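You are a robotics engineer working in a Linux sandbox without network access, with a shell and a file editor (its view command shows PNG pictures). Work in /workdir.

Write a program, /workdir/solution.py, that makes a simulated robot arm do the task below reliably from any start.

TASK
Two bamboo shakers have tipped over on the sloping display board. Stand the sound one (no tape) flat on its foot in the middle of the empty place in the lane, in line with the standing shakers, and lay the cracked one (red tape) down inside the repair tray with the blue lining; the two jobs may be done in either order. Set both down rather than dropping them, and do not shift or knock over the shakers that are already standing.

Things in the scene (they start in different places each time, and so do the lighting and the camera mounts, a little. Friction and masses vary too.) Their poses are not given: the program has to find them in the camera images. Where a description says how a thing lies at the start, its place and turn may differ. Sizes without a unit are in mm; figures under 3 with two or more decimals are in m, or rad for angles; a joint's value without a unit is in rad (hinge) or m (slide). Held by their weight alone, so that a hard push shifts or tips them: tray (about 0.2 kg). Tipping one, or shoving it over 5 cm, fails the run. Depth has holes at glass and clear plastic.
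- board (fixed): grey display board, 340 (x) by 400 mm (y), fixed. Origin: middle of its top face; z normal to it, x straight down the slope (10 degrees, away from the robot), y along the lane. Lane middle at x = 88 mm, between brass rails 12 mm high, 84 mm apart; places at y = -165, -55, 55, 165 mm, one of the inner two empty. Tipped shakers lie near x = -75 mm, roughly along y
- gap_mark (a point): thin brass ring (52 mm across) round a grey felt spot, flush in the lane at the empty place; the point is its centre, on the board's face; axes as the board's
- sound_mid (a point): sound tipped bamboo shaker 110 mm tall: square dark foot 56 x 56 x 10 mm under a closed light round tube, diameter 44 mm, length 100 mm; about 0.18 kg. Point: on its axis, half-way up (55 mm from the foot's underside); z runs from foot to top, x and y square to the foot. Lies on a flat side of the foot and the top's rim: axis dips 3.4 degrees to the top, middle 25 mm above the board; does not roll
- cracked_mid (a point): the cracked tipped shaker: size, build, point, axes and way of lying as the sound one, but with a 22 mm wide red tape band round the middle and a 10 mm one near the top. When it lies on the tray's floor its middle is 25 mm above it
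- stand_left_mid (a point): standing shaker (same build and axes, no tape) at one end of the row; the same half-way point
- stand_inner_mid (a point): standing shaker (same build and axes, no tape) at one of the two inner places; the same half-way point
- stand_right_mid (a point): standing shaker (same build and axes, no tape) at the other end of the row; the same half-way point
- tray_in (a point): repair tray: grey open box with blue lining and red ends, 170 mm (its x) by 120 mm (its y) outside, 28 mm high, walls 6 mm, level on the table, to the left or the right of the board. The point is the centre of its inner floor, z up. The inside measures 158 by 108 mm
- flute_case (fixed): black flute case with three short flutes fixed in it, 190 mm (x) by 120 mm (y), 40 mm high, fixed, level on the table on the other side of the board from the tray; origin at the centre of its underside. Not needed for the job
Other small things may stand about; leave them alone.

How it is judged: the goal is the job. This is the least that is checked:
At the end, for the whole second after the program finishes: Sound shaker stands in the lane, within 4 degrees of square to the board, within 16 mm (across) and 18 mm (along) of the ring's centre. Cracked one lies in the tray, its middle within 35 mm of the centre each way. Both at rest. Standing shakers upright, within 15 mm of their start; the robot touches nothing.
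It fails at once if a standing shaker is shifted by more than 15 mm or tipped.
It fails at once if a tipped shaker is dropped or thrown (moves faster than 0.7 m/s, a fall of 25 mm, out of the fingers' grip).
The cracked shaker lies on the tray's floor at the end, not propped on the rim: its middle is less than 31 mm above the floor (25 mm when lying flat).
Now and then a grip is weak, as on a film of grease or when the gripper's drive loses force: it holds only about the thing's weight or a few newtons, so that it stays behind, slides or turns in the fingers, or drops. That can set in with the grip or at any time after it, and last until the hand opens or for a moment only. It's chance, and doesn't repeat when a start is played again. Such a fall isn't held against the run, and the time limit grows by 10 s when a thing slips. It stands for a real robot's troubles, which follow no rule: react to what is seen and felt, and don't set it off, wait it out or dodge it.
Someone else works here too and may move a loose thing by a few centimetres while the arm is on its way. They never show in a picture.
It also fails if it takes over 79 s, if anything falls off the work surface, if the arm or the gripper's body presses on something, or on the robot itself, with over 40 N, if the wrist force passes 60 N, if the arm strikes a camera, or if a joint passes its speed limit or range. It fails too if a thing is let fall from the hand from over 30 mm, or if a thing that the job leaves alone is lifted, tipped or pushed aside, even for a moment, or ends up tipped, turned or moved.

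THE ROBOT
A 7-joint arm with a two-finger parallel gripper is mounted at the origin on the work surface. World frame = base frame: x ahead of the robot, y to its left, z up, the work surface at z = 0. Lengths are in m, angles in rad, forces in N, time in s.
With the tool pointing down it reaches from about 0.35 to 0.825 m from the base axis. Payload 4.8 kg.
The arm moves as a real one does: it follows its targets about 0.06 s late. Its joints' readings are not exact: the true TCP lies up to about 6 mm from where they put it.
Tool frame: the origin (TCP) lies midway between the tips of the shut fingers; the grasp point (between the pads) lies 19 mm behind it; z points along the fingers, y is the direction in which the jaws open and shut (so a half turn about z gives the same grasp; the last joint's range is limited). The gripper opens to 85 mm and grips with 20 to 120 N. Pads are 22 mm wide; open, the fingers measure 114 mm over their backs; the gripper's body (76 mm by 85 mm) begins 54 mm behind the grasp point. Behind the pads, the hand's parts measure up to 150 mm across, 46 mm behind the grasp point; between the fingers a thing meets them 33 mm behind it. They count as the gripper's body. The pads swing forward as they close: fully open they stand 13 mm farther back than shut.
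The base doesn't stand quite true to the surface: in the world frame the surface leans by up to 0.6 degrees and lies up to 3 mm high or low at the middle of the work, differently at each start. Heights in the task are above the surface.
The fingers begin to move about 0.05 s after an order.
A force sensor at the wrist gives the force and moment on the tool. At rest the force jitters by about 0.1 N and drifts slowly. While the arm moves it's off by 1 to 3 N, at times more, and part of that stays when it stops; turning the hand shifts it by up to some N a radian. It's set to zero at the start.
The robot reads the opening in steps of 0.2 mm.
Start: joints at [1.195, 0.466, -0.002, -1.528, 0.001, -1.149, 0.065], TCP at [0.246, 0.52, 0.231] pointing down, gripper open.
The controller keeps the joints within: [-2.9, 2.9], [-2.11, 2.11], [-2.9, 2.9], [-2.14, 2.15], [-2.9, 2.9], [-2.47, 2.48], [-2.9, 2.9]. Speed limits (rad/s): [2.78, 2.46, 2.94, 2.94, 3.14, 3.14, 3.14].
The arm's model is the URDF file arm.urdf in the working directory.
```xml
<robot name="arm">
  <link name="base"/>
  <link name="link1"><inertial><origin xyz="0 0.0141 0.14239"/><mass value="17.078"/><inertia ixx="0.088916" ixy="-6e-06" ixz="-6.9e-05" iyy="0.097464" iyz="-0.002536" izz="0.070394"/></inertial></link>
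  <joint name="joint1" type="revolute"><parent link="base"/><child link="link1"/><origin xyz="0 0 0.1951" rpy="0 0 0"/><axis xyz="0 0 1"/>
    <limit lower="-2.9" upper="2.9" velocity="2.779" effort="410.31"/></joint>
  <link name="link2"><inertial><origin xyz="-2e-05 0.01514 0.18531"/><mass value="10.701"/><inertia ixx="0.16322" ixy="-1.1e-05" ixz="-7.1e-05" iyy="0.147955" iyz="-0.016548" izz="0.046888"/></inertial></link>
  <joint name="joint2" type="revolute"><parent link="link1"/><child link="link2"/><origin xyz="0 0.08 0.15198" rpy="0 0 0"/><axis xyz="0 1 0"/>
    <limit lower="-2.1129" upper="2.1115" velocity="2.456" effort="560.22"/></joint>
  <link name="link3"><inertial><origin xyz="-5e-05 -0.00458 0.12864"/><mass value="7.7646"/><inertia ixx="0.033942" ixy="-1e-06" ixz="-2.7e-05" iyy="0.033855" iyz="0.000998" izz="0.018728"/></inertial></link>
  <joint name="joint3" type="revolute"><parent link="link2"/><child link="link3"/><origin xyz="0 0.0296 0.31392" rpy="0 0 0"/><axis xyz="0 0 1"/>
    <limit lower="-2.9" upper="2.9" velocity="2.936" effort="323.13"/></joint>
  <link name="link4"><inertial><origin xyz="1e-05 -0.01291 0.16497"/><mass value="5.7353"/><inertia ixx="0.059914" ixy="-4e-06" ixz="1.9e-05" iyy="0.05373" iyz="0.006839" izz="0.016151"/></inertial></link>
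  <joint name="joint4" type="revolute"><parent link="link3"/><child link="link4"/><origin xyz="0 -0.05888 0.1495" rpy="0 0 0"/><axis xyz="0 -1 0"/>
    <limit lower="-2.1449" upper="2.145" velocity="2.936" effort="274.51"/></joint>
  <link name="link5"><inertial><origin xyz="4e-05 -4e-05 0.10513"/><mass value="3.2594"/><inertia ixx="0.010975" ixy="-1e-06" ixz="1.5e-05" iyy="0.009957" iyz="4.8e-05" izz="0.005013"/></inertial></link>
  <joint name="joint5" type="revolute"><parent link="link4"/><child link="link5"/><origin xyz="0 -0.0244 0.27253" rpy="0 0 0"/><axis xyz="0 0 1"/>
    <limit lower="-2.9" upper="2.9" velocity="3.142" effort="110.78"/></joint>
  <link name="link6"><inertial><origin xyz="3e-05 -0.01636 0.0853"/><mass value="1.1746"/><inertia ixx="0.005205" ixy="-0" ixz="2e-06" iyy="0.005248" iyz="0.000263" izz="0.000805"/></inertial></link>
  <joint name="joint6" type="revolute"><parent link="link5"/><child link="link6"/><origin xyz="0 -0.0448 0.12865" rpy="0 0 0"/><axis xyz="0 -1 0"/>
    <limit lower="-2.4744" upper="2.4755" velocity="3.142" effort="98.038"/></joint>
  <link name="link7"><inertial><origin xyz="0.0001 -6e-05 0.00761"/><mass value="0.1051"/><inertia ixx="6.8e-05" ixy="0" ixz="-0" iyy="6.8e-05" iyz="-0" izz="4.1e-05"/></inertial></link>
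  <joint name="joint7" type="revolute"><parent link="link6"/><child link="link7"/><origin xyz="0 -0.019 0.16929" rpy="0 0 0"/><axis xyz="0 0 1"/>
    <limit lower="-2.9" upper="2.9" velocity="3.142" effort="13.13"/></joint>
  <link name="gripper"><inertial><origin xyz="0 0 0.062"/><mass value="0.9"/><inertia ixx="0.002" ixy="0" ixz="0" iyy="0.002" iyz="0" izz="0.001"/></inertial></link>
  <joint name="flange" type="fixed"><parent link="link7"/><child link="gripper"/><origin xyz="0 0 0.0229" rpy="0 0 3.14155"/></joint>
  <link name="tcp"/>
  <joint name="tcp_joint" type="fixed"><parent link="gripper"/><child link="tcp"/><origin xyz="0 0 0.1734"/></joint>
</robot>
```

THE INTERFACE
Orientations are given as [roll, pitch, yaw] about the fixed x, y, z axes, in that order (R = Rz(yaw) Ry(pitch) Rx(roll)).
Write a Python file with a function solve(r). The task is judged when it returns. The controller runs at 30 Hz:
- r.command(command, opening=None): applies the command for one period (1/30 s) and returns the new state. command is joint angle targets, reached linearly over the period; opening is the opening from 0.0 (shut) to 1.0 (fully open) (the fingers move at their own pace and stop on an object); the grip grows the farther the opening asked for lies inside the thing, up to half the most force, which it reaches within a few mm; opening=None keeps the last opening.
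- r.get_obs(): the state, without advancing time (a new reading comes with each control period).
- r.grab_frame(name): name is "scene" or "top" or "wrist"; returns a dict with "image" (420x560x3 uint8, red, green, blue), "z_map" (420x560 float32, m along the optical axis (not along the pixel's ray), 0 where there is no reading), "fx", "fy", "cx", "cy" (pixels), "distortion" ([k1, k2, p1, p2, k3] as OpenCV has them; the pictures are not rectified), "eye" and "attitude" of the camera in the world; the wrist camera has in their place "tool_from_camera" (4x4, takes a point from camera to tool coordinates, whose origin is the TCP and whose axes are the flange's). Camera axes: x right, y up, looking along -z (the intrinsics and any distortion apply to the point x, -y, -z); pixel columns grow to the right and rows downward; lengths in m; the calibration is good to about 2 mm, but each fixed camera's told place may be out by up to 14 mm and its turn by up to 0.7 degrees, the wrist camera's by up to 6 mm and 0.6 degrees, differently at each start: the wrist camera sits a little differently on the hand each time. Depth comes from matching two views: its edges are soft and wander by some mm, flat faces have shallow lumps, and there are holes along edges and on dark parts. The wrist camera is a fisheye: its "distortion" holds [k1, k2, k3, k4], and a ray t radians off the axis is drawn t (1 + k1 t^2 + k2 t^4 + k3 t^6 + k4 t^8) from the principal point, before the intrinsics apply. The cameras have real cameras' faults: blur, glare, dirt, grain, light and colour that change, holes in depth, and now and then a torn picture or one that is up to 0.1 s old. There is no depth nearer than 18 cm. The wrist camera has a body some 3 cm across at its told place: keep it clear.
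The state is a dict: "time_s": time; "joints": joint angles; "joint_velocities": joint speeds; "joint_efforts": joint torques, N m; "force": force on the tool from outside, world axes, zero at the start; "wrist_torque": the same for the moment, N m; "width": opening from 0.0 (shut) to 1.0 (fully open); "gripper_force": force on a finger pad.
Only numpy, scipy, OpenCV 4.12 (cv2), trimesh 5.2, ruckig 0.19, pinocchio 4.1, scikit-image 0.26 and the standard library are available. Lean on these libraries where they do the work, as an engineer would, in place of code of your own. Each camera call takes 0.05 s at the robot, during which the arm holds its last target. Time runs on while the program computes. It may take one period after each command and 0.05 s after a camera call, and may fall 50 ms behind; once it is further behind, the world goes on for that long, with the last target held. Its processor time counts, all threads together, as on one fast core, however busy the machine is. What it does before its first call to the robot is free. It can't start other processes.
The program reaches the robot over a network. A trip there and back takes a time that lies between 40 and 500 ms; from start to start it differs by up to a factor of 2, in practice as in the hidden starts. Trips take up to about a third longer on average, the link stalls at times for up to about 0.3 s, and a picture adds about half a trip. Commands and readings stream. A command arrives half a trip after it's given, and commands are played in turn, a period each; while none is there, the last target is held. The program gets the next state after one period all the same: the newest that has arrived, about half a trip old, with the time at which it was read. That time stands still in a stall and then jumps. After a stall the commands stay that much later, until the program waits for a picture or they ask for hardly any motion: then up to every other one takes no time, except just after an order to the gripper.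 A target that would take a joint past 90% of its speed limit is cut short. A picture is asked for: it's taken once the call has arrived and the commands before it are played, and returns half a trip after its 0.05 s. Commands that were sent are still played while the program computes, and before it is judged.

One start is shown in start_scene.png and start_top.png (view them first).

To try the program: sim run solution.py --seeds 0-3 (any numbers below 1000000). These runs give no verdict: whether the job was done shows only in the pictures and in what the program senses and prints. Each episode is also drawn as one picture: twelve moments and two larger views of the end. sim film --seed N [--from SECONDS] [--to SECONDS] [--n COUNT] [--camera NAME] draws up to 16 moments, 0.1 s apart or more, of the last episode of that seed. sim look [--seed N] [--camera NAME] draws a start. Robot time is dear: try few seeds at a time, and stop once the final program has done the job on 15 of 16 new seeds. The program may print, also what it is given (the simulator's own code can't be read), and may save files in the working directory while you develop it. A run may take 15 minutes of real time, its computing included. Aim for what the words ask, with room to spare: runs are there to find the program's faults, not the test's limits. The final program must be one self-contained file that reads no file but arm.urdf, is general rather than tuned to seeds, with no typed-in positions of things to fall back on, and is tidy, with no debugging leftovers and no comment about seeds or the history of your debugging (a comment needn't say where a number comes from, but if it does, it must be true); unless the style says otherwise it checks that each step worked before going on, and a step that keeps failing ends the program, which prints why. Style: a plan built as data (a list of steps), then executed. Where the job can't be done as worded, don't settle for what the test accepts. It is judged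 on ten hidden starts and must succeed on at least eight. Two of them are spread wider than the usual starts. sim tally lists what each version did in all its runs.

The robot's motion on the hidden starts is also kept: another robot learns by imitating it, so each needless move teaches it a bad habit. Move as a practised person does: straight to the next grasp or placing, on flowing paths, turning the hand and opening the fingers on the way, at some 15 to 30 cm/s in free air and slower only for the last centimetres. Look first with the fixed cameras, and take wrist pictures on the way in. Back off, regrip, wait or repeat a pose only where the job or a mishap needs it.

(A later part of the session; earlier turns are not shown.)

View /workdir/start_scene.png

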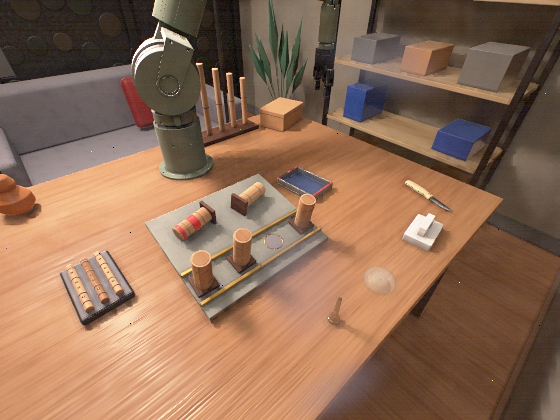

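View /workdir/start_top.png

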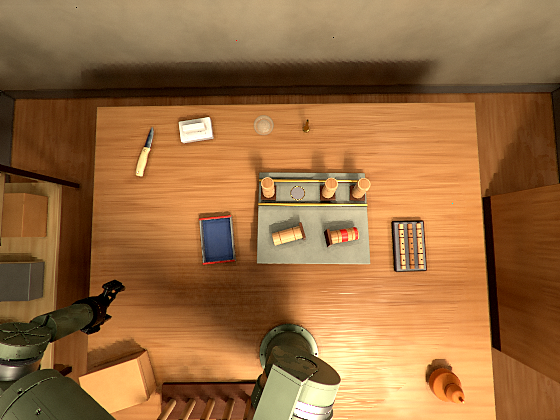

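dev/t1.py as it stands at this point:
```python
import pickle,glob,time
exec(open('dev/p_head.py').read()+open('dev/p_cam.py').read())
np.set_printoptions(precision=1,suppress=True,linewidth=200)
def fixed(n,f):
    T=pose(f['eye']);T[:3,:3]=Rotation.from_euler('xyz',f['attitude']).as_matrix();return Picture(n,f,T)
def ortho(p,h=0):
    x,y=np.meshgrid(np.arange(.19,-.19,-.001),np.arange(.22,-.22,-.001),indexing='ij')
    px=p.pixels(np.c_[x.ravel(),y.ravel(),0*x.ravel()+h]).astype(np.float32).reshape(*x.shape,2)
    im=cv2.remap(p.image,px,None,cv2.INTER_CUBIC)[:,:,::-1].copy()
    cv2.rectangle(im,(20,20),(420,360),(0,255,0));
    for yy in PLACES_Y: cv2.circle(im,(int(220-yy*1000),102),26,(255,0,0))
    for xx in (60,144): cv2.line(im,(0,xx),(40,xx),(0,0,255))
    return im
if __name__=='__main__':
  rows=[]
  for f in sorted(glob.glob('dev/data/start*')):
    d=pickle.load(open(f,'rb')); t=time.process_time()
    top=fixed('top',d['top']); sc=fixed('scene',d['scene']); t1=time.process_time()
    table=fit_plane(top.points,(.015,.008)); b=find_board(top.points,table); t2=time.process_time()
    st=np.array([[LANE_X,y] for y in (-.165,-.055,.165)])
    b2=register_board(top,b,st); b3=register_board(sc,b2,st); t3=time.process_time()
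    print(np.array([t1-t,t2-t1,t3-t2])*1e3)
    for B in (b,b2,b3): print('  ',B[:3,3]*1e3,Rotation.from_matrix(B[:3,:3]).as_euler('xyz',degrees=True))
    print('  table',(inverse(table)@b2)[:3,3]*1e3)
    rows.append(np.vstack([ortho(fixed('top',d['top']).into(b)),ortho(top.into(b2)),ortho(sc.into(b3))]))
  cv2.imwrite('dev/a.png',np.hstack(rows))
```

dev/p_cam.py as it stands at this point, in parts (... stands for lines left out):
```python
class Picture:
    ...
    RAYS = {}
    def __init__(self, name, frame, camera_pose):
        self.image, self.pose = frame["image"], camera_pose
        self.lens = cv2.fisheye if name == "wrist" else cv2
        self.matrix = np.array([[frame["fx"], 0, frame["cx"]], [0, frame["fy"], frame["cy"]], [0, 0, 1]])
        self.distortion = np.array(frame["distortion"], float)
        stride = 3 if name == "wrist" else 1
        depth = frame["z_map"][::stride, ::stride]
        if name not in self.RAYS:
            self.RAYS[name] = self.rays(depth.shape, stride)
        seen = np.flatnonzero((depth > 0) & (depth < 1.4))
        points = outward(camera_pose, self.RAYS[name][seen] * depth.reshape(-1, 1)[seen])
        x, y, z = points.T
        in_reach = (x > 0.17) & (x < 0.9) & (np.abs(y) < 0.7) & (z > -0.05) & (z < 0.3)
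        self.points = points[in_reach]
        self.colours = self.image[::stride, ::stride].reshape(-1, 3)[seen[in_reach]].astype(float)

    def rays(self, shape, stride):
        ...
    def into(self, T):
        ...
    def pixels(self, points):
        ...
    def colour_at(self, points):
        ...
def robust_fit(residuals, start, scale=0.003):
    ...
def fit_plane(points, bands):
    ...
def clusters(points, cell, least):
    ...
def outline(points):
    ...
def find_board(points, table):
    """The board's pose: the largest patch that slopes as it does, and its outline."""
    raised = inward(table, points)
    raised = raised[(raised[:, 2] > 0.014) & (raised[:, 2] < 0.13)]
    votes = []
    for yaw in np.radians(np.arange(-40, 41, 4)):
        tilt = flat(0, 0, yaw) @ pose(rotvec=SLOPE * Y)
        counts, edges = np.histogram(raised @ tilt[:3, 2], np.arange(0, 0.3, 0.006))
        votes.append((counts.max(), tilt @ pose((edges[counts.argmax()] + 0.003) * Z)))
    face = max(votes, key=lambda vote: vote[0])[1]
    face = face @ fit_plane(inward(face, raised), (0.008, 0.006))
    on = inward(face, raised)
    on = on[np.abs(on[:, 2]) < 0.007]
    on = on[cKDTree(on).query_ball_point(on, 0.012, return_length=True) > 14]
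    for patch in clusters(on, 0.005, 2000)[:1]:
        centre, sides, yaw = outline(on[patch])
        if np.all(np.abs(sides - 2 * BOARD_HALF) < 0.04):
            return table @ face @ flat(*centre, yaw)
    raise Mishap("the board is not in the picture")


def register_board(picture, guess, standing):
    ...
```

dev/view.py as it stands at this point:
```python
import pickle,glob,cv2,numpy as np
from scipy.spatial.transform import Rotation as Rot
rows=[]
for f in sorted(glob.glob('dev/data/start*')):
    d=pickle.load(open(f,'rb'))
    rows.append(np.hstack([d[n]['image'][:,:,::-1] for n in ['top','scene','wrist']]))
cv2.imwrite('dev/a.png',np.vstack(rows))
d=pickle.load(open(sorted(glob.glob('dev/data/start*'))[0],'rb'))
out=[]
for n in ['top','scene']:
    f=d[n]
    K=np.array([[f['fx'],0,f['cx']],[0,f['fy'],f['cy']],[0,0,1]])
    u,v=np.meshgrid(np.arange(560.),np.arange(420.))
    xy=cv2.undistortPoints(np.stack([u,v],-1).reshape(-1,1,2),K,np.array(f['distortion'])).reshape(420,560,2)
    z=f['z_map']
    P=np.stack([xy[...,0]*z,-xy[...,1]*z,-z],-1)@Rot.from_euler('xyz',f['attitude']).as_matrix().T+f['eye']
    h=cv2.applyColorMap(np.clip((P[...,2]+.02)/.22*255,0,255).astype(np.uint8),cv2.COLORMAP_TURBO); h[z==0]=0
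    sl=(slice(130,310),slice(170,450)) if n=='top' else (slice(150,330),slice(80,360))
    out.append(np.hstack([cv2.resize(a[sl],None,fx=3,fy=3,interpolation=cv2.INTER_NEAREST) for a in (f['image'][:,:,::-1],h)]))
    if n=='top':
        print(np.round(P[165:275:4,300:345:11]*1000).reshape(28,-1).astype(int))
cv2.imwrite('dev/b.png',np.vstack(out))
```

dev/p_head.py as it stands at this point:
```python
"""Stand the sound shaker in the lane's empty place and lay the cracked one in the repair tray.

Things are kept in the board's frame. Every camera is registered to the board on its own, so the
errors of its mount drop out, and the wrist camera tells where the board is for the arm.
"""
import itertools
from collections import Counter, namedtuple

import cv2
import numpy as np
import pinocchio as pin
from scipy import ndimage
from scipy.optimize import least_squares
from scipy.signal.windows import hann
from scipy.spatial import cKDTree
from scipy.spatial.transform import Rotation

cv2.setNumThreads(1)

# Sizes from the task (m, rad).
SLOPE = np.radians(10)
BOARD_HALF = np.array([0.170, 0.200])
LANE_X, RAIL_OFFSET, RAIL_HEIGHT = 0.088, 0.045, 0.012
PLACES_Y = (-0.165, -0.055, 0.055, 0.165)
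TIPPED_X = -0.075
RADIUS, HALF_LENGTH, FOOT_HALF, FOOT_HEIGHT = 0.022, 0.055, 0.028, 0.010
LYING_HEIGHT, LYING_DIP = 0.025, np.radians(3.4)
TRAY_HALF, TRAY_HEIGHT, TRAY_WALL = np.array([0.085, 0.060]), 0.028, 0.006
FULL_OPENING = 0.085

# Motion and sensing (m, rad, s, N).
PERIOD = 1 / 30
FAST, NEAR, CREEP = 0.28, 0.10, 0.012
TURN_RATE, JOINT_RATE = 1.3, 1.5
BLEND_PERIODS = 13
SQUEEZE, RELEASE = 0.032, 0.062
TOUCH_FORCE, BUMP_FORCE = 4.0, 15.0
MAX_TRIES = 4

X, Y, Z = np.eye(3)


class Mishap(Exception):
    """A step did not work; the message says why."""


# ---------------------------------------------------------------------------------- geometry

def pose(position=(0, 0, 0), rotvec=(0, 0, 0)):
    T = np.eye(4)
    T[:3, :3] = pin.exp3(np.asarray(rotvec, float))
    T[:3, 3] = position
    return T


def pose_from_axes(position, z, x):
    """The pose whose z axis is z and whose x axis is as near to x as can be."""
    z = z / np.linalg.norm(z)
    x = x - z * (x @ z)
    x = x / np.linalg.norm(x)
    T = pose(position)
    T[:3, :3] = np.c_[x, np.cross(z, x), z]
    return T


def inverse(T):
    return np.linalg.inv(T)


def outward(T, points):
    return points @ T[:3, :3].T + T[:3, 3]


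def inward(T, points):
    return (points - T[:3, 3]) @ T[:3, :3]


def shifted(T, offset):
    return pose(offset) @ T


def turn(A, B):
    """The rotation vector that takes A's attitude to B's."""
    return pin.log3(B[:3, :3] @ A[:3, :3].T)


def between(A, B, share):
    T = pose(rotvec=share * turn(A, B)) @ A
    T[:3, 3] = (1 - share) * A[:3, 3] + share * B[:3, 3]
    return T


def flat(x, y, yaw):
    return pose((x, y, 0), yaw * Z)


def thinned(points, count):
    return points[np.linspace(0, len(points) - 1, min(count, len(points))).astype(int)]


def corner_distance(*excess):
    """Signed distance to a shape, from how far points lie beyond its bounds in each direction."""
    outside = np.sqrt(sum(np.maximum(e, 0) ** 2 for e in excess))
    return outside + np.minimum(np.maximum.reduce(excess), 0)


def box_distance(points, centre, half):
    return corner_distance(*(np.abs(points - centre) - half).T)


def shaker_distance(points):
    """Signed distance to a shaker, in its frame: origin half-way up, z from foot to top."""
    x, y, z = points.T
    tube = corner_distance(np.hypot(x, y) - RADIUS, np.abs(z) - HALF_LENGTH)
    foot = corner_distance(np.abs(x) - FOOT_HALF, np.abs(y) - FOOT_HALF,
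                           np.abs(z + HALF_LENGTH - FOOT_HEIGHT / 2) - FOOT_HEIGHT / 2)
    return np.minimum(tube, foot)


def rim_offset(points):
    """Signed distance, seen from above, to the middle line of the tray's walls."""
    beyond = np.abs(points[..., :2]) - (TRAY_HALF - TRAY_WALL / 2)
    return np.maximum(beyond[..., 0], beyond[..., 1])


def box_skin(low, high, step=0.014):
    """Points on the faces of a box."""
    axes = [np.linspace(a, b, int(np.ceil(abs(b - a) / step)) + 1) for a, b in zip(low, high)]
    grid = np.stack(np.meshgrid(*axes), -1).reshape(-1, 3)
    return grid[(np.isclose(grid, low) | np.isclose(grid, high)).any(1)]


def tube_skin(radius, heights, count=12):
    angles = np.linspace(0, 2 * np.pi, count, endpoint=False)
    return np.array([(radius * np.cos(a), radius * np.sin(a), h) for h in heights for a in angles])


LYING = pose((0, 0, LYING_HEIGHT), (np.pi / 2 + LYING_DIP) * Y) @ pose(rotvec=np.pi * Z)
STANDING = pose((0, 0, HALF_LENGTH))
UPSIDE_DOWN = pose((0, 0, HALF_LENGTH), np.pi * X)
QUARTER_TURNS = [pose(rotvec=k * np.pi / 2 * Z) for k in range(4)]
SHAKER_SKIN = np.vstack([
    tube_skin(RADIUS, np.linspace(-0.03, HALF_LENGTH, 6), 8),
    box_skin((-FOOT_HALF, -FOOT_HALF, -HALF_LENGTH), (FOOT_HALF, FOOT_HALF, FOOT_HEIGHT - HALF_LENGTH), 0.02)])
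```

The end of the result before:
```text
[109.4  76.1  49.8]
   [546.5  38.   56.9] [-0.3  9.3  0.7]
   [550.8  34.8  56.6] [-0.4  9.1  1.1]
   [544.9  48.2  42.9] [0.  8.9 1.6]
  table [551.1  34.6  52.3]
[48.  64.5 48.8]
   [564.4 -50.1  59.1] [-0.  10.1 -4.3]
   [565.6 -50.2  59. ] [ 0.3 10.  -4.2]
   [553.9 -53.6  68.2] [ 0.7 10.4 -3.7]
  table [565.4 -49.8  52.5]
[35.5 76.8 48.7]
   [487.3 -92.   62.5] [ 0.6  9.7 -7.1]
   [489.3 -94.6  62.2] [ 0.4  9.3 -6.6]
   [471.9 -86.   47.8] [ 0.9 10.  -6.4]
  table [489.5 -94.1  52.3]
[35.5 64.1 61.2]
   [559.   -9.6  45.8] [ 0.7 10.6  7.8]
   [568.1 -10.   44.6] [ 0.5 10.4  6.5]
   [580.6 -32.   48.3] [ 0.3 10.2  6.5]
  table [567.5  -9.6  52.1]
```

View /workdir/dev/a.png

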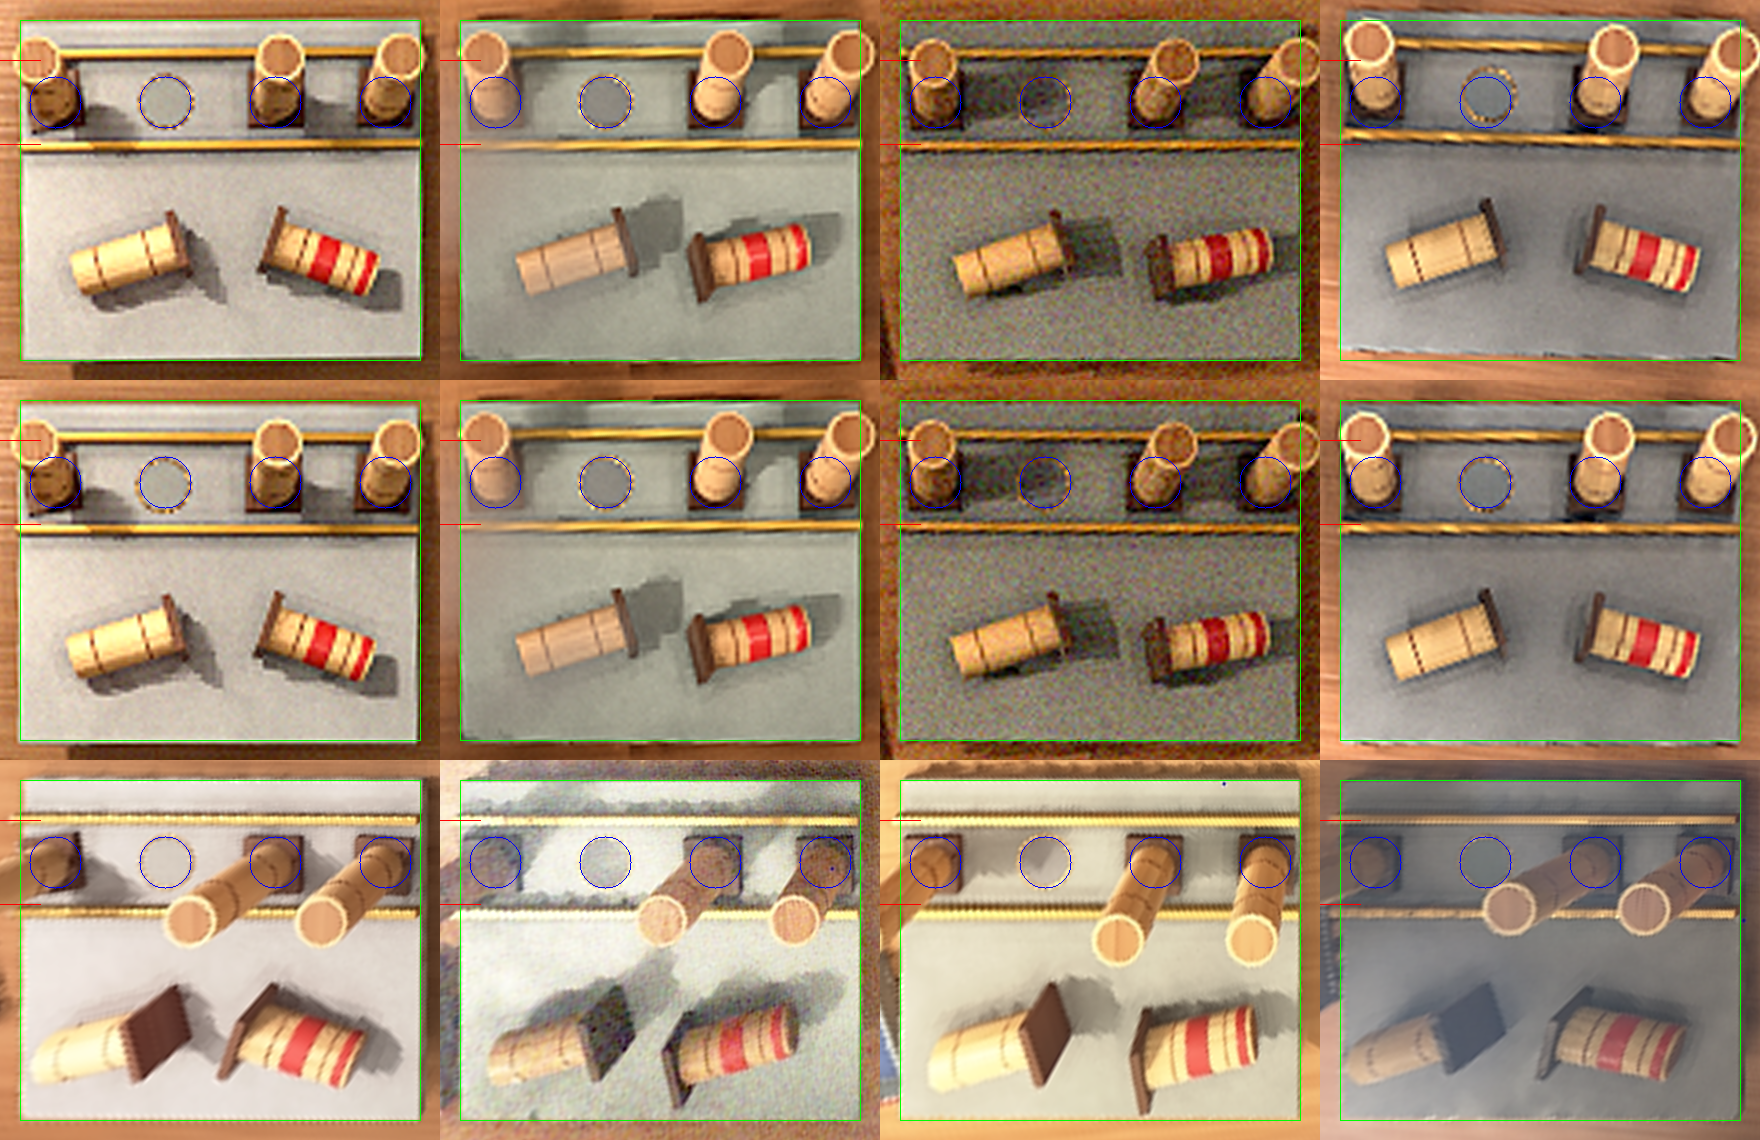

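```bash
cd /workdir; python - <<'E'
s=open('dev/p_cam.py').read()
s=s.replace('''        seen = np.flatnonzero((depth > 0) & (depth < 1.4))
''','''        filled = np.where(depth > 0, depth, cv2.medianBlur(np.ascontiguousarray(depth), 3))
        step = cv2.morphologyEx(filled, cv2.MORPH_GRADIENT, cv2.getStructuringElement(cv2.MORPH_CROSS, (3, 3)))
        off_edges = step < 8 * stride * depth / frame["fx"]
        seen = np.flatnonzero(off_edges & (depth < 1.5))
''').replace('''    on = on[cKDTree(on).query_ball_point(on, 0.012, return_length=True) > 14]
''','''    on = on[cKDTree(on).query(on, [14])[0][:, 0] < 0.012]
''')
s+='''

def wrist_mount(frame):
    """The wrist camera's pose on the hand, moved until the open pads' outlines match the picture."""
    told = np.array(frame["tool_from_camera"])
    picture = Picture("wrist", frame, told)
    grey = cv2.GaussianBlur(np.log(picture.image.mean(2) + 10), (0, 0), 1.0)
    half, tip, face = 0.011, -0.013, FULL_OPENING / 2
    edges = [((-half, face, tip - 0.022), (-half, face, tip - 0.002)),
             ((-0.008, face, tip), (0.008, face, tip)),
             ((half, face + 0.002, tip), (half, face + 0.005, tip))]
    shifts = np.array(list(itertools.product(np.linspace(-0.006, 0.006, 13), repeat=3)))
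    score = -0.02 * (np.linalg.norm(shifts, axis=1) / 0.006) ** 2
    for side, (a, b) in itertools.product((1, -1), edges):
        points = np.linspace(a, b, 5) * (1, side, 1)
        pixels = picture.pixels(points)
        motion = np.stack([picture.pixels(points - 0.001 * axis) - pixels for axis in (X, Y, Z)]) / 0.001
        along = (pixels[-1] - pixels[0]) / np.linalg.norm(pixels[-1] - pixels[0])
        out = 2 * side * np.array([along[1], -along[0]])
        moved = pixels + np.tensordot(shifts, motion, 1)
        outside, inside = (ndimage.map_coordinates(grey, (moved + o).T[::-1], order=1) for o in (-out, out))
        score += np.median(outside - inside, axis=0) / len(edges)
    return shifted(told, shifts[score.argmax()])
'''
open('dev/p_cam.py','w').write(s)
E
cat > dev/p_world.py <<'E'


# ---------------------------------------------------------------------------------- the scene

class Scene:
    """What is known of the work place. All but `board` and `views` is in the board's frame."""

    def __init__(self, top, side):
        level = fit_plane(top.points, (0.015, 0.008))
        board = find_board(top.points, level)
        points = inward(board, top.points)
        tall = points[(points[:, 2] > 0.07) & (points[:, 2] < 0.13)]
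        places = np.array([(LANE_X, y) for y in PLACES_Y])
        counts = [np.sum(np.linalg.norm(tall[:, :2] - place, axis=1) < 0.04) for place in places]
        empty = 1 + int(counts[2] < counts[1])
        self.gap, self.standing = places[empty], np.delete(places, empty, 0)
        self.views = {"top": register_board(top, board, self.standing)}
        self.views["scene"] = register_board(side, self.views["top"], self.standing)
        self.board = between(self.views["top"], self.views["scene"], 0.5)
        rise = inward(level, self.views["top"][:3, 3])[2]
        self.table = pose(rotvec=-SLOPE * Y) @ pose(-rise * Z)
        top.into(self.views["top"])
        side.into(self.views["scene"])
        self.shakers, self.clutter, self.tray = {}, None, None
        self.tray = self.fit_tray(top, self.blue_patch(top))
        self.find_tipped([top, side])
        loose = top.points[inward(self.table, top.points)[:, 2] > 0.018]
        loose = loose[self.clearance(loose) > 0.018]
        loose = loose[(inward(self.table, loose)[:, 2] < 0.15) & (np.abs(loose[:, :2]) > BOARD_HALF).any(1)]
        if len(loose):
            self.clutter = cKDTree(loose[cKDTree(loose).query(loose, [6])[0][:, 0] < 0.01])

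    def clearance(self, points, without=()):
        """Distance from each point to the nearest thing, leaving out the named ones."""
        x, y, z = points.T
        distances = [inward(self.table, points)[:, 2],
                     corner_distance(np.abs(x) - BOARD_HALF[0], np.abs(y) - BOARD_HALF[1], z),
                     corner_distance(np.abs(np.abs(x - LANE_X) - RAIL_OFFSET) - 0.004,
                                     np.abs(y) - BOARD_HALF[1], z - RAIL_HEIGHT)]
        places = self.standing[np.abs(y[:, None] - self.standing[:, 1]).argmin(1)]
        distances.append(shaker_distance(np.c_[points[:, :2] - places, z - HALF_LENGTH]))
        distances += [shaker_distance(inward(T, points)) for name, T in self.shakers.items() if name not in without]
        if self.tray is not None and "tray" not in without:
            inside = inward(self.tray, points)
            rim = rim_offset(inside)
            distances.append(corner_distance(np.abs(rim) - TRAY_WALL / 2, inside[:, 2] + TRAY_WALL - TRAY_HEIGHT))
            distances.append(corner_distance(rim, inside[:, 2]))
        if self.clutter is not None:
            distances.append(self.clutter.query(points, distance_upper_bound=0.02)[0] - 0.003)
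        return np.minimum.reduce(distances)

    def support(self, point):
        """The frame of the surface below a point."""
        if np.all(np.abs(point[:2]) < BOARD_HALF):
            return np.eye(4)
        return self.tray if rim_offset(inward(self.tray, point)) < 0 else self.table

    def blue_patch(self, picture):
        """A first guess at the tray's pose, from its lining."""
        points = inward(self.table, picture.points)
        red, green, blue = picture.colours.T
        lining = (blue - red > 0.08 * blue + 4) & (blue > green) & (points[:, 2] < 0.03) & (points[:, 2] > -0.015)
        points = points[lining & (np.abs(picture.points[:, 1]) > BOARD_HALF[1])]
        for patch in clusters(points, 0.005, 200):
            centre, sides, yaw = outline(points[patch])
            if 0.1 < sides.max() < 0.21:
                return self.table @ flat(*centre, yaw + (sides[1] > sides[0]) * np.pi / 2) @ pose(TRAY_WALL * Z)
        raise Mishap("the tray's blue lining is not in the picture")

    def fit_tray(self, picture, guess):
        """The tray's pose from its rim, which may lie some centimetres from the guess."""
        points = inward(guess, picture.points)
        near = np.all(np.abs(points[:, :2]) < TRAY_HALF + 0.07, axis=1) & (np.abs(points[:, 2]) < 0.05)
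        near[near] = np.abs(picture.points[near, 1]) > BOARD_HALF[1] + 0.008
        points = points[near]
        if len(points) < 300:
            raise Mishap("the tray is not in the picture")
        height = points[:, 2] - np.percentile(points[:, 2], 25)
        rim = thinned(points[(height > 0.012) & (height < 0.036)], 400)
        if len(rim) < 40:
            raise Mishap("the tray's rim is not in the picture")
        shifts = np.array(list(itertools.product(np.linspace(-0.056, 0.056, 15), repeat=2)))
        votes = []
        for yaw in (0, -0.15, 0.15, -0.3, 0.3):
            turned = inward(flat(0, 0, yaw), thinned(rim, 100))[:, :2]
            score = np.exp(-(rim_offset(turned - shifts[:, None]) / 0.007) ** 2).mean(1)
            score -= 0.1 * abs(yaw) + np.linalg.norm(shifts, axis=1)
            votes.append((score.max(), flat(0, 0, yaw) @ flat(*shifts[score.argmax()], 0)))
        start = max(votes, key=lambda vote: vote[0])[1]
        rim = inward(start, rim)
        fit = robust_fit(lambda p: np.r_[rim_offset(inward(flat(*p), rim)), 0.1 * p[:2]], np.zeros(3))
        if np.mean(np.abs(fit.fun) < 0.008) < 0.5:
            raise Mishap("the tray's rim does not match the picture")
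        return guess @ start @ flat(*fit.x)

    def find_tipped(self, pictures):
        """Find both tipped shakers on the board and tell them apart by the tape."""
        points = np.vstack([picture.points for picture in pictures])
        points = points[np.all(np.abs(points[:, :2]) < BOARD_HALF + 0.01, axis=1) & (points[:, 0] < LANE_X - RAIL_OFFSET)]
        points = points[(points[:, 2] > 0.02) & (points[:, 2] < 0.08)]
        parts = [points[part] for part in clusters(points, 0.004, 150)[:2]]
        if len(parts) == 1:
            low = parts[0][:, 1] < np.percentile(parts[0][:, 1], (2, 98)).mean()
            parts = [parts[0][low], parts[0][~low]]
        found = [self.fit_shaker(part, pictures, propped=False) for part in parts]
        if len(found) < 2 or any(T is None for T in found):
            raise Mishap("the two tipped shakers are not both in the picture")
        found.sort(key=lambda T: sum(redness(picture, T) for picture in pictures))
        self.shakers = dict(zip(("sound", "cracked"), found))

    def find_shaker(self, name, pictures, hand, within):
        """Find a shaker anew, within a distance of its last place. `hand` is the hand's skin."""
        last = self.shakers[name][:3, 3]
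        points = np.vstack([picture.points for picture in pictures])
        height = inward(self.table, points)[:, 2]
        points = points[(np.linalg.norm((points - last)[:, :2], axis=1) < within) & (height > 0.015) & (height < 0.22)]
        points = points[self.clearance(points, without=[name]) > 0.011]
        points = points[np.isinf(cKDTree(hand).query(points, distance_upper_bound=0.018)[0])]
        for part in clusters(points, 0.005, 70)[:4]:
            found = self.fit_shaker(points[part], pictures, propped=True)
            if found is not None:
                self.shakers[name] = found
                return
        raise Mishap(f"the {name} shaker is not in the picture")

    def fit_shaker(self, points, pictures, propped):
        """The pose of the shaker that the points lie on, or None if they lie on something else."""
        ground = self.support(np.median(points, axis=0))
        points = inward(ground, thinned(points, 350))
        centre = np.median(points[:, :2], axis=0)
        axis = np.linalg.eigh(np.cov(points[:, :2].T))[1][:, 1]
        yaw = np.arctan2(axis[1], axis[0])
        if np.percentile(points[:, 2], 90) > 0.092:
            starts = [flat(*centre, 0) @ rest for rest in (STANDING, UPSIDE_DOWN)]
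        else:
            starts = [flat(*centre, yaw + half) @ LYING for half in (0, np.pi)]
        fits = []
        for start in starts:
            def resting(p):
                return flat(*(centre + p[:2]), p[2]) @ flat(*-centre, 0) @ start
            fit = robust_fit(lambda p: np.r_[shaker_distance(inward(resting(p), points)), 0.002 * p[2]], np.zeros(3))
            T = resting(fit.x)
            if propped and np.mean(np.abs(fit.fun) > 0.005) > 0.2:
                def leaning(p):
                    return T @ pose(p[:3], (p[3], p[4], 0))
                free = robust_fit(lambda p: shaker_distance(inward(leaning(p), points)), np.zeros(5))
                if free.cost < 0.6 * fit.cost and abs(free.x[4]) + abs(free.x[0]) / HALF_LENGTH > 0.1:
                    fit, T = free, leaning(free.x)
            darkness = np.mean([foot_darkness(picture, ground @ T) for picture in pictures])
            fits.append((np.log(fit.cost) - darkness, fit, T))
        _, fit, T = min(fits, key=lambda entry: entry[0])
        if np.median(np.abs(fit.fun)) > 0.0045 or np.ptp(inward(T, points), axis=0).max() < 0.04:
            return None
        if abs(T[2, 2]) > 0.9:
            T = max((T @ pose(rotvec=a * Z) for a in np.radians(np.arange(0, 90, 6))),
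                    key=lambda turned: sum(corner_darkness(picture, ground @ turned) for picture in pictures))
        return ground @ T


def facing(picture, T, heights, radius):
    """Colours of a shaker on the side that faces the camera, at the given places on its axis."""
    eye = inward(T, picture.pose[:3, 3])
    angles = np.arctan2(eye[1], eye[0]) + np.linspace(-0.6, 0.6, 5)
    points = np.array([(radius * np.cos(a), radius * np.sin(a), h) for h in heights for a in angles])
    return picture.colour_at(outward(T, points))


def redness(picture, T):
    """How much redder the shaker's middle is than the tube beside it."""
    band, tube = (facing(picture, T, heights, RADIUS) + 10 for heights in ((-0.005, 0, 0.005), (-0.03, -0.022, 0.022)))
    return np.median(np.log(band[:, 0] / band[:, 1])) - np.median(np.log(tube[:, 0] / tube[:, 1]))


def foot_darkness(picture, T):
    """How much darker the shaker's foot end is than its top end."""
    foot, top = (facing(picture, T, sign * np.array([0.046, 0.050, 0.054]), RADIUS + 0.003)[:, 0] + 10 for sign in (-1, 1))
    return np.log(np.percentile(top, 40) / np.percentile(foot, 40))


def corner_darkness(picture, T):
    corners = [(a * r, b * r, FOOT_HEIGHT - HALF_LENGTH) for a in (-1, 1) for b in (-1, 1) for r in (0.022, 0.025)]
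    return -np.log(picture.colour_at(outward(T, np.array(corners))) + 10).mean()
E
sed -i 's/0.088, 0.045, 0.012/0.088, 0.046, 0.012/' dev/p_head.py
cat > dev/t2.py <<'E'
import pickle,glob,time
exec(open('dev/p_head.py').read()+open('dev/p_cam.py').read()+open('dev/p_world.py').read())
np.set_printoptions(precision=1,suppress=True,linewidth=200)
def fixed(n,f):
    T=pose(f['eye']);T[:3,:3]=Rotation.from_euler('xyz',f['attitude']).as_matrix();return Picture(n,f,T)
def draw(p,sc,z=3):
    im=cv2.resize(p.image[:,:,::-1],None,fx=z,fy=z,interpolation=cv2.INTER_CUBIC)
    def dots(P,c):
        for u in (p.pixels(P)+.5)*z:
            if np.abs(u).max()<1e4: cv2.circle(im,(int(u[0]),int(u[1])),1,c,-1)
    sk=np.vstack([tube_skin(RADIUS,[.055],24),box_skin((-.028,-.028,-.055),(.028,.028,-.045),.056)])
    for n,T in sc.shakers.items(): dots(outward(T,sk),(0,255,0) if n=='sound' else (255,0,255))
    r=box_skin((-.082,-.057,.022),(.082,.057,.023),.01); dots(outward(sc.tray,r[np.abs(rim_offset(r))<1e-3]),(0,255,255))
    dots(tube_skin(.026,[0],16)+[*sc.gap,0],(255,0,0))
    return im
if __name__=='__main__':
  rows=[];w=[]
  for f in sorted(glob.glob('dev/data/start*')):
    d=pickle.load(open(f,'rb')); t=time.process_time()
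    top=fixed('top',d['top']); side=fixed('scene',d['scene']); sc=Scene(top,side); t1=time.process_time()
    M=wrist_mount(d['wrist']); print(t1-t,time.process_time()-t1,(M-d['wrist']['tool_from_camera'])[:3,3]*1e3)
    for n,T in sc.shakers.items(): print(n,T[:3,3]*1e3,[round(foot_darkness(p,T),2) for p in (top,side)],[round(redness(p,T),2) for p in (top,side)])
    rows.append(np.hstack([draw(top,sc)[420:860,480:1300],draw(side,sc)[420:860,450:1270]]))
    p=Picture('wrist',d['wrist'],M); im=cv2.resize(np.clip(p.image[:,:,::-1]**.7*6,0,255).astype(np.uint8),None,fx=4,fy=4)
    for s in (1,-1):
      for u in (p.pixels(np.array([(x,s*y,z) for x in(-.011,.011) for y,z in((.0425,-.013),(.0425,-.05),(.049,-.013))]))+.5)*4: cv2.circle(im,(int(u[0]),int(u[1])),2,(0,255,0),-1)
    w.append(im[960:1400,660:1560])
  cv2.imwrite('dev/a.png',np.vstack(rows));cv2.imwrite('dev/b.png',np.vstack([np.hstack(w[:2]),np.hstack(w[2:])]))
E
python dev/t2.py
```

View /workdir/dev/a.png

View /workdir/dev/b.png

```text
0.3016337149999999 0.04733055900000016 [-6. -6. -1.]
sound [-74.9  88.6  25. ] [np.float64(0.58), np.float64(0.85)] [np.float64(0.02), np.float64(-0.02)]
cracked [-75.9 -94.3  25. ] [np.float64(0.52), np.float64(0.56)] [np.float64(1.05), np.float64(0.65)]
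0.27556002299999993 0.04644680900000009 [-6.  6.  0.]
sound [-76.   85.5  25. ] [np.float64(0.49), np.float64(0.78)] [np.float64(-0.03), np.float64(-0.02)]
cracked [-74.6 -86.1  25. ] [np.float64(0.73), np.float64(0.76)] [np.float64(0.85), np.float64(0.48)]
0.28773558200000027 0.04656449899999959 [-1. -6. -2.]
sound [-74.3  90.1  25. ] [np.float64(0.96), np.float64(0.66)] [np.float64(-0.02), np.float64(-0.04)]
cracked [ -74.6 -102.6   25. ] [np.float64(0.57), np.float64(0.71)] [np.float64(1.25), np.float64(0.64)]
0.30668032999999983 0.034887663000000124 [-2. -4.  0.]
sound [-74.7  94.9  25. ] [np.float64(1.1), np.float64(0.71)] [np.float64(-0.01), np.float64(0.01)]
cracked [-75.5 -93.5  25. ] [np.float64(0.82), np.float64(0.54)] [np.float64(0.94), np.float64(0.38)]
```

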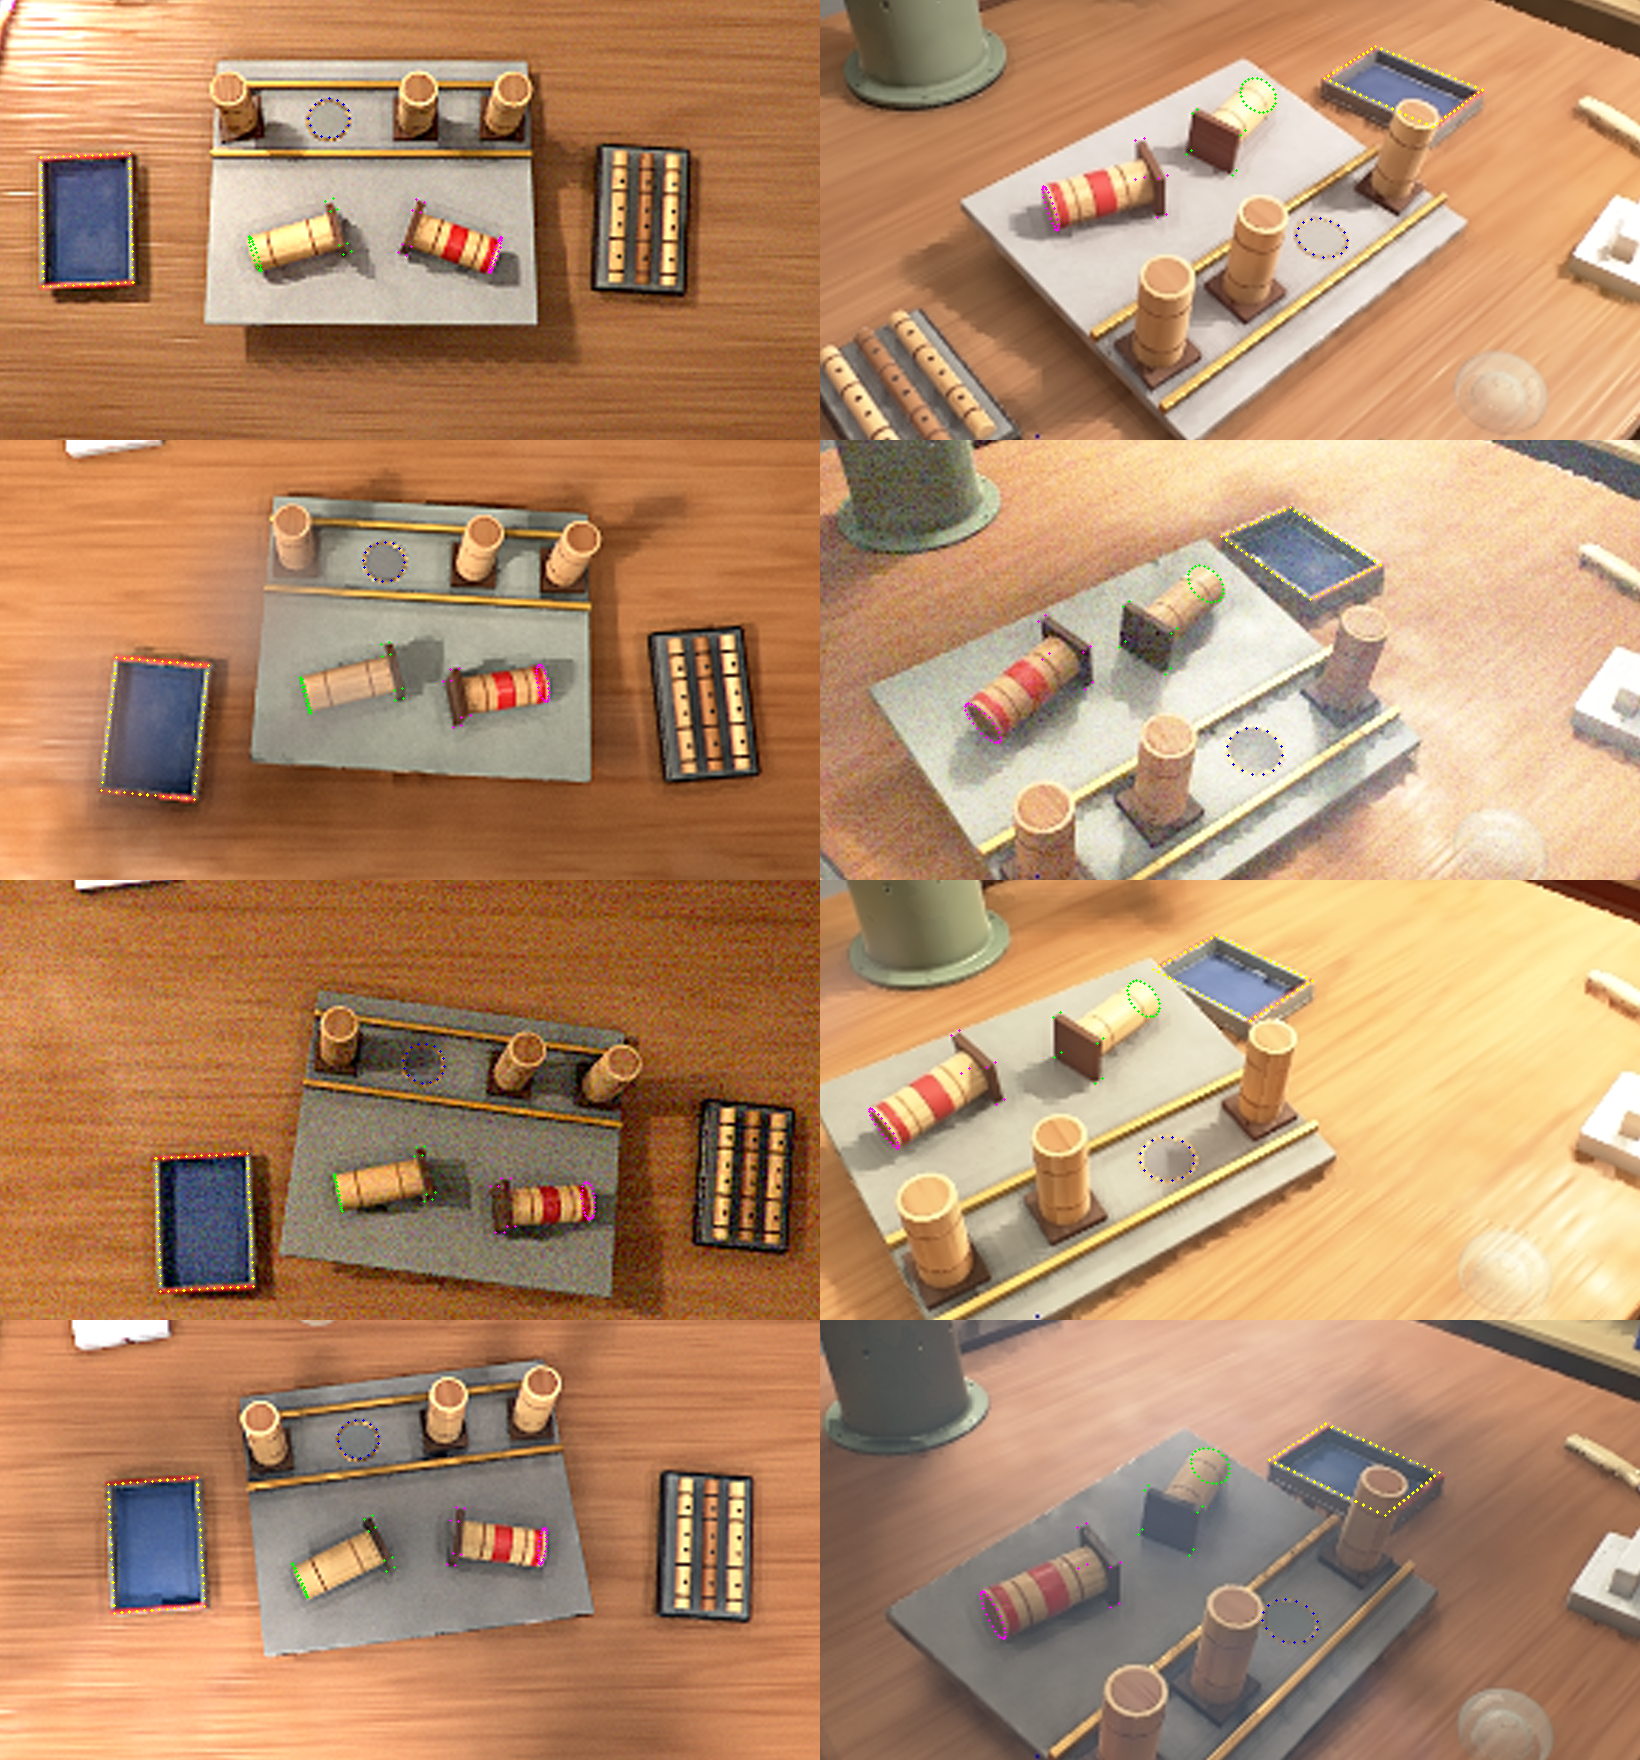

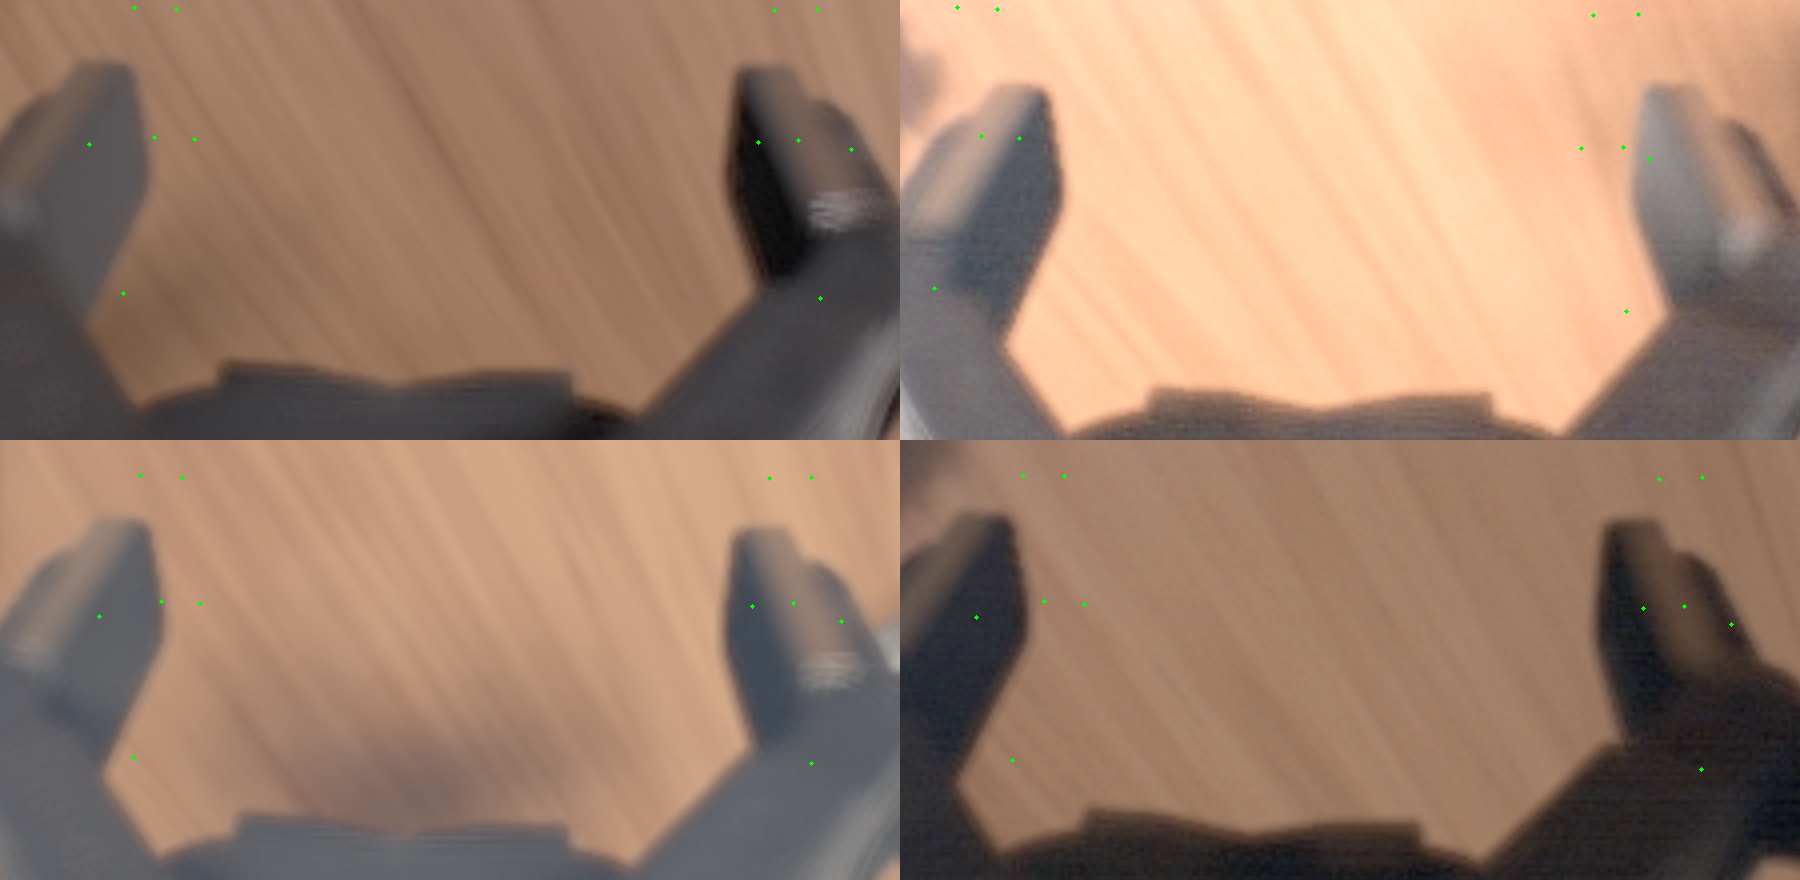

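```bash
cd /workdir; sed -i 's/for o in (-out, out))/for o in (out, -out))/' dev/p_cam.py; python dev/t2.py | grep -v -e sound -e crack
```

View /workdir/dev/b.png

```text
0.2986645840000002 0.04644911600000001 [-1.  0.  6.]
0.271395332 0.04597410499999999 [ 3. -2.  5.]
0.27222011299999993 0.046144446000000006 [ 4. -1.  2.]
0.28627246900000003 0.03395770200000037 [2. 4. 4.]
```

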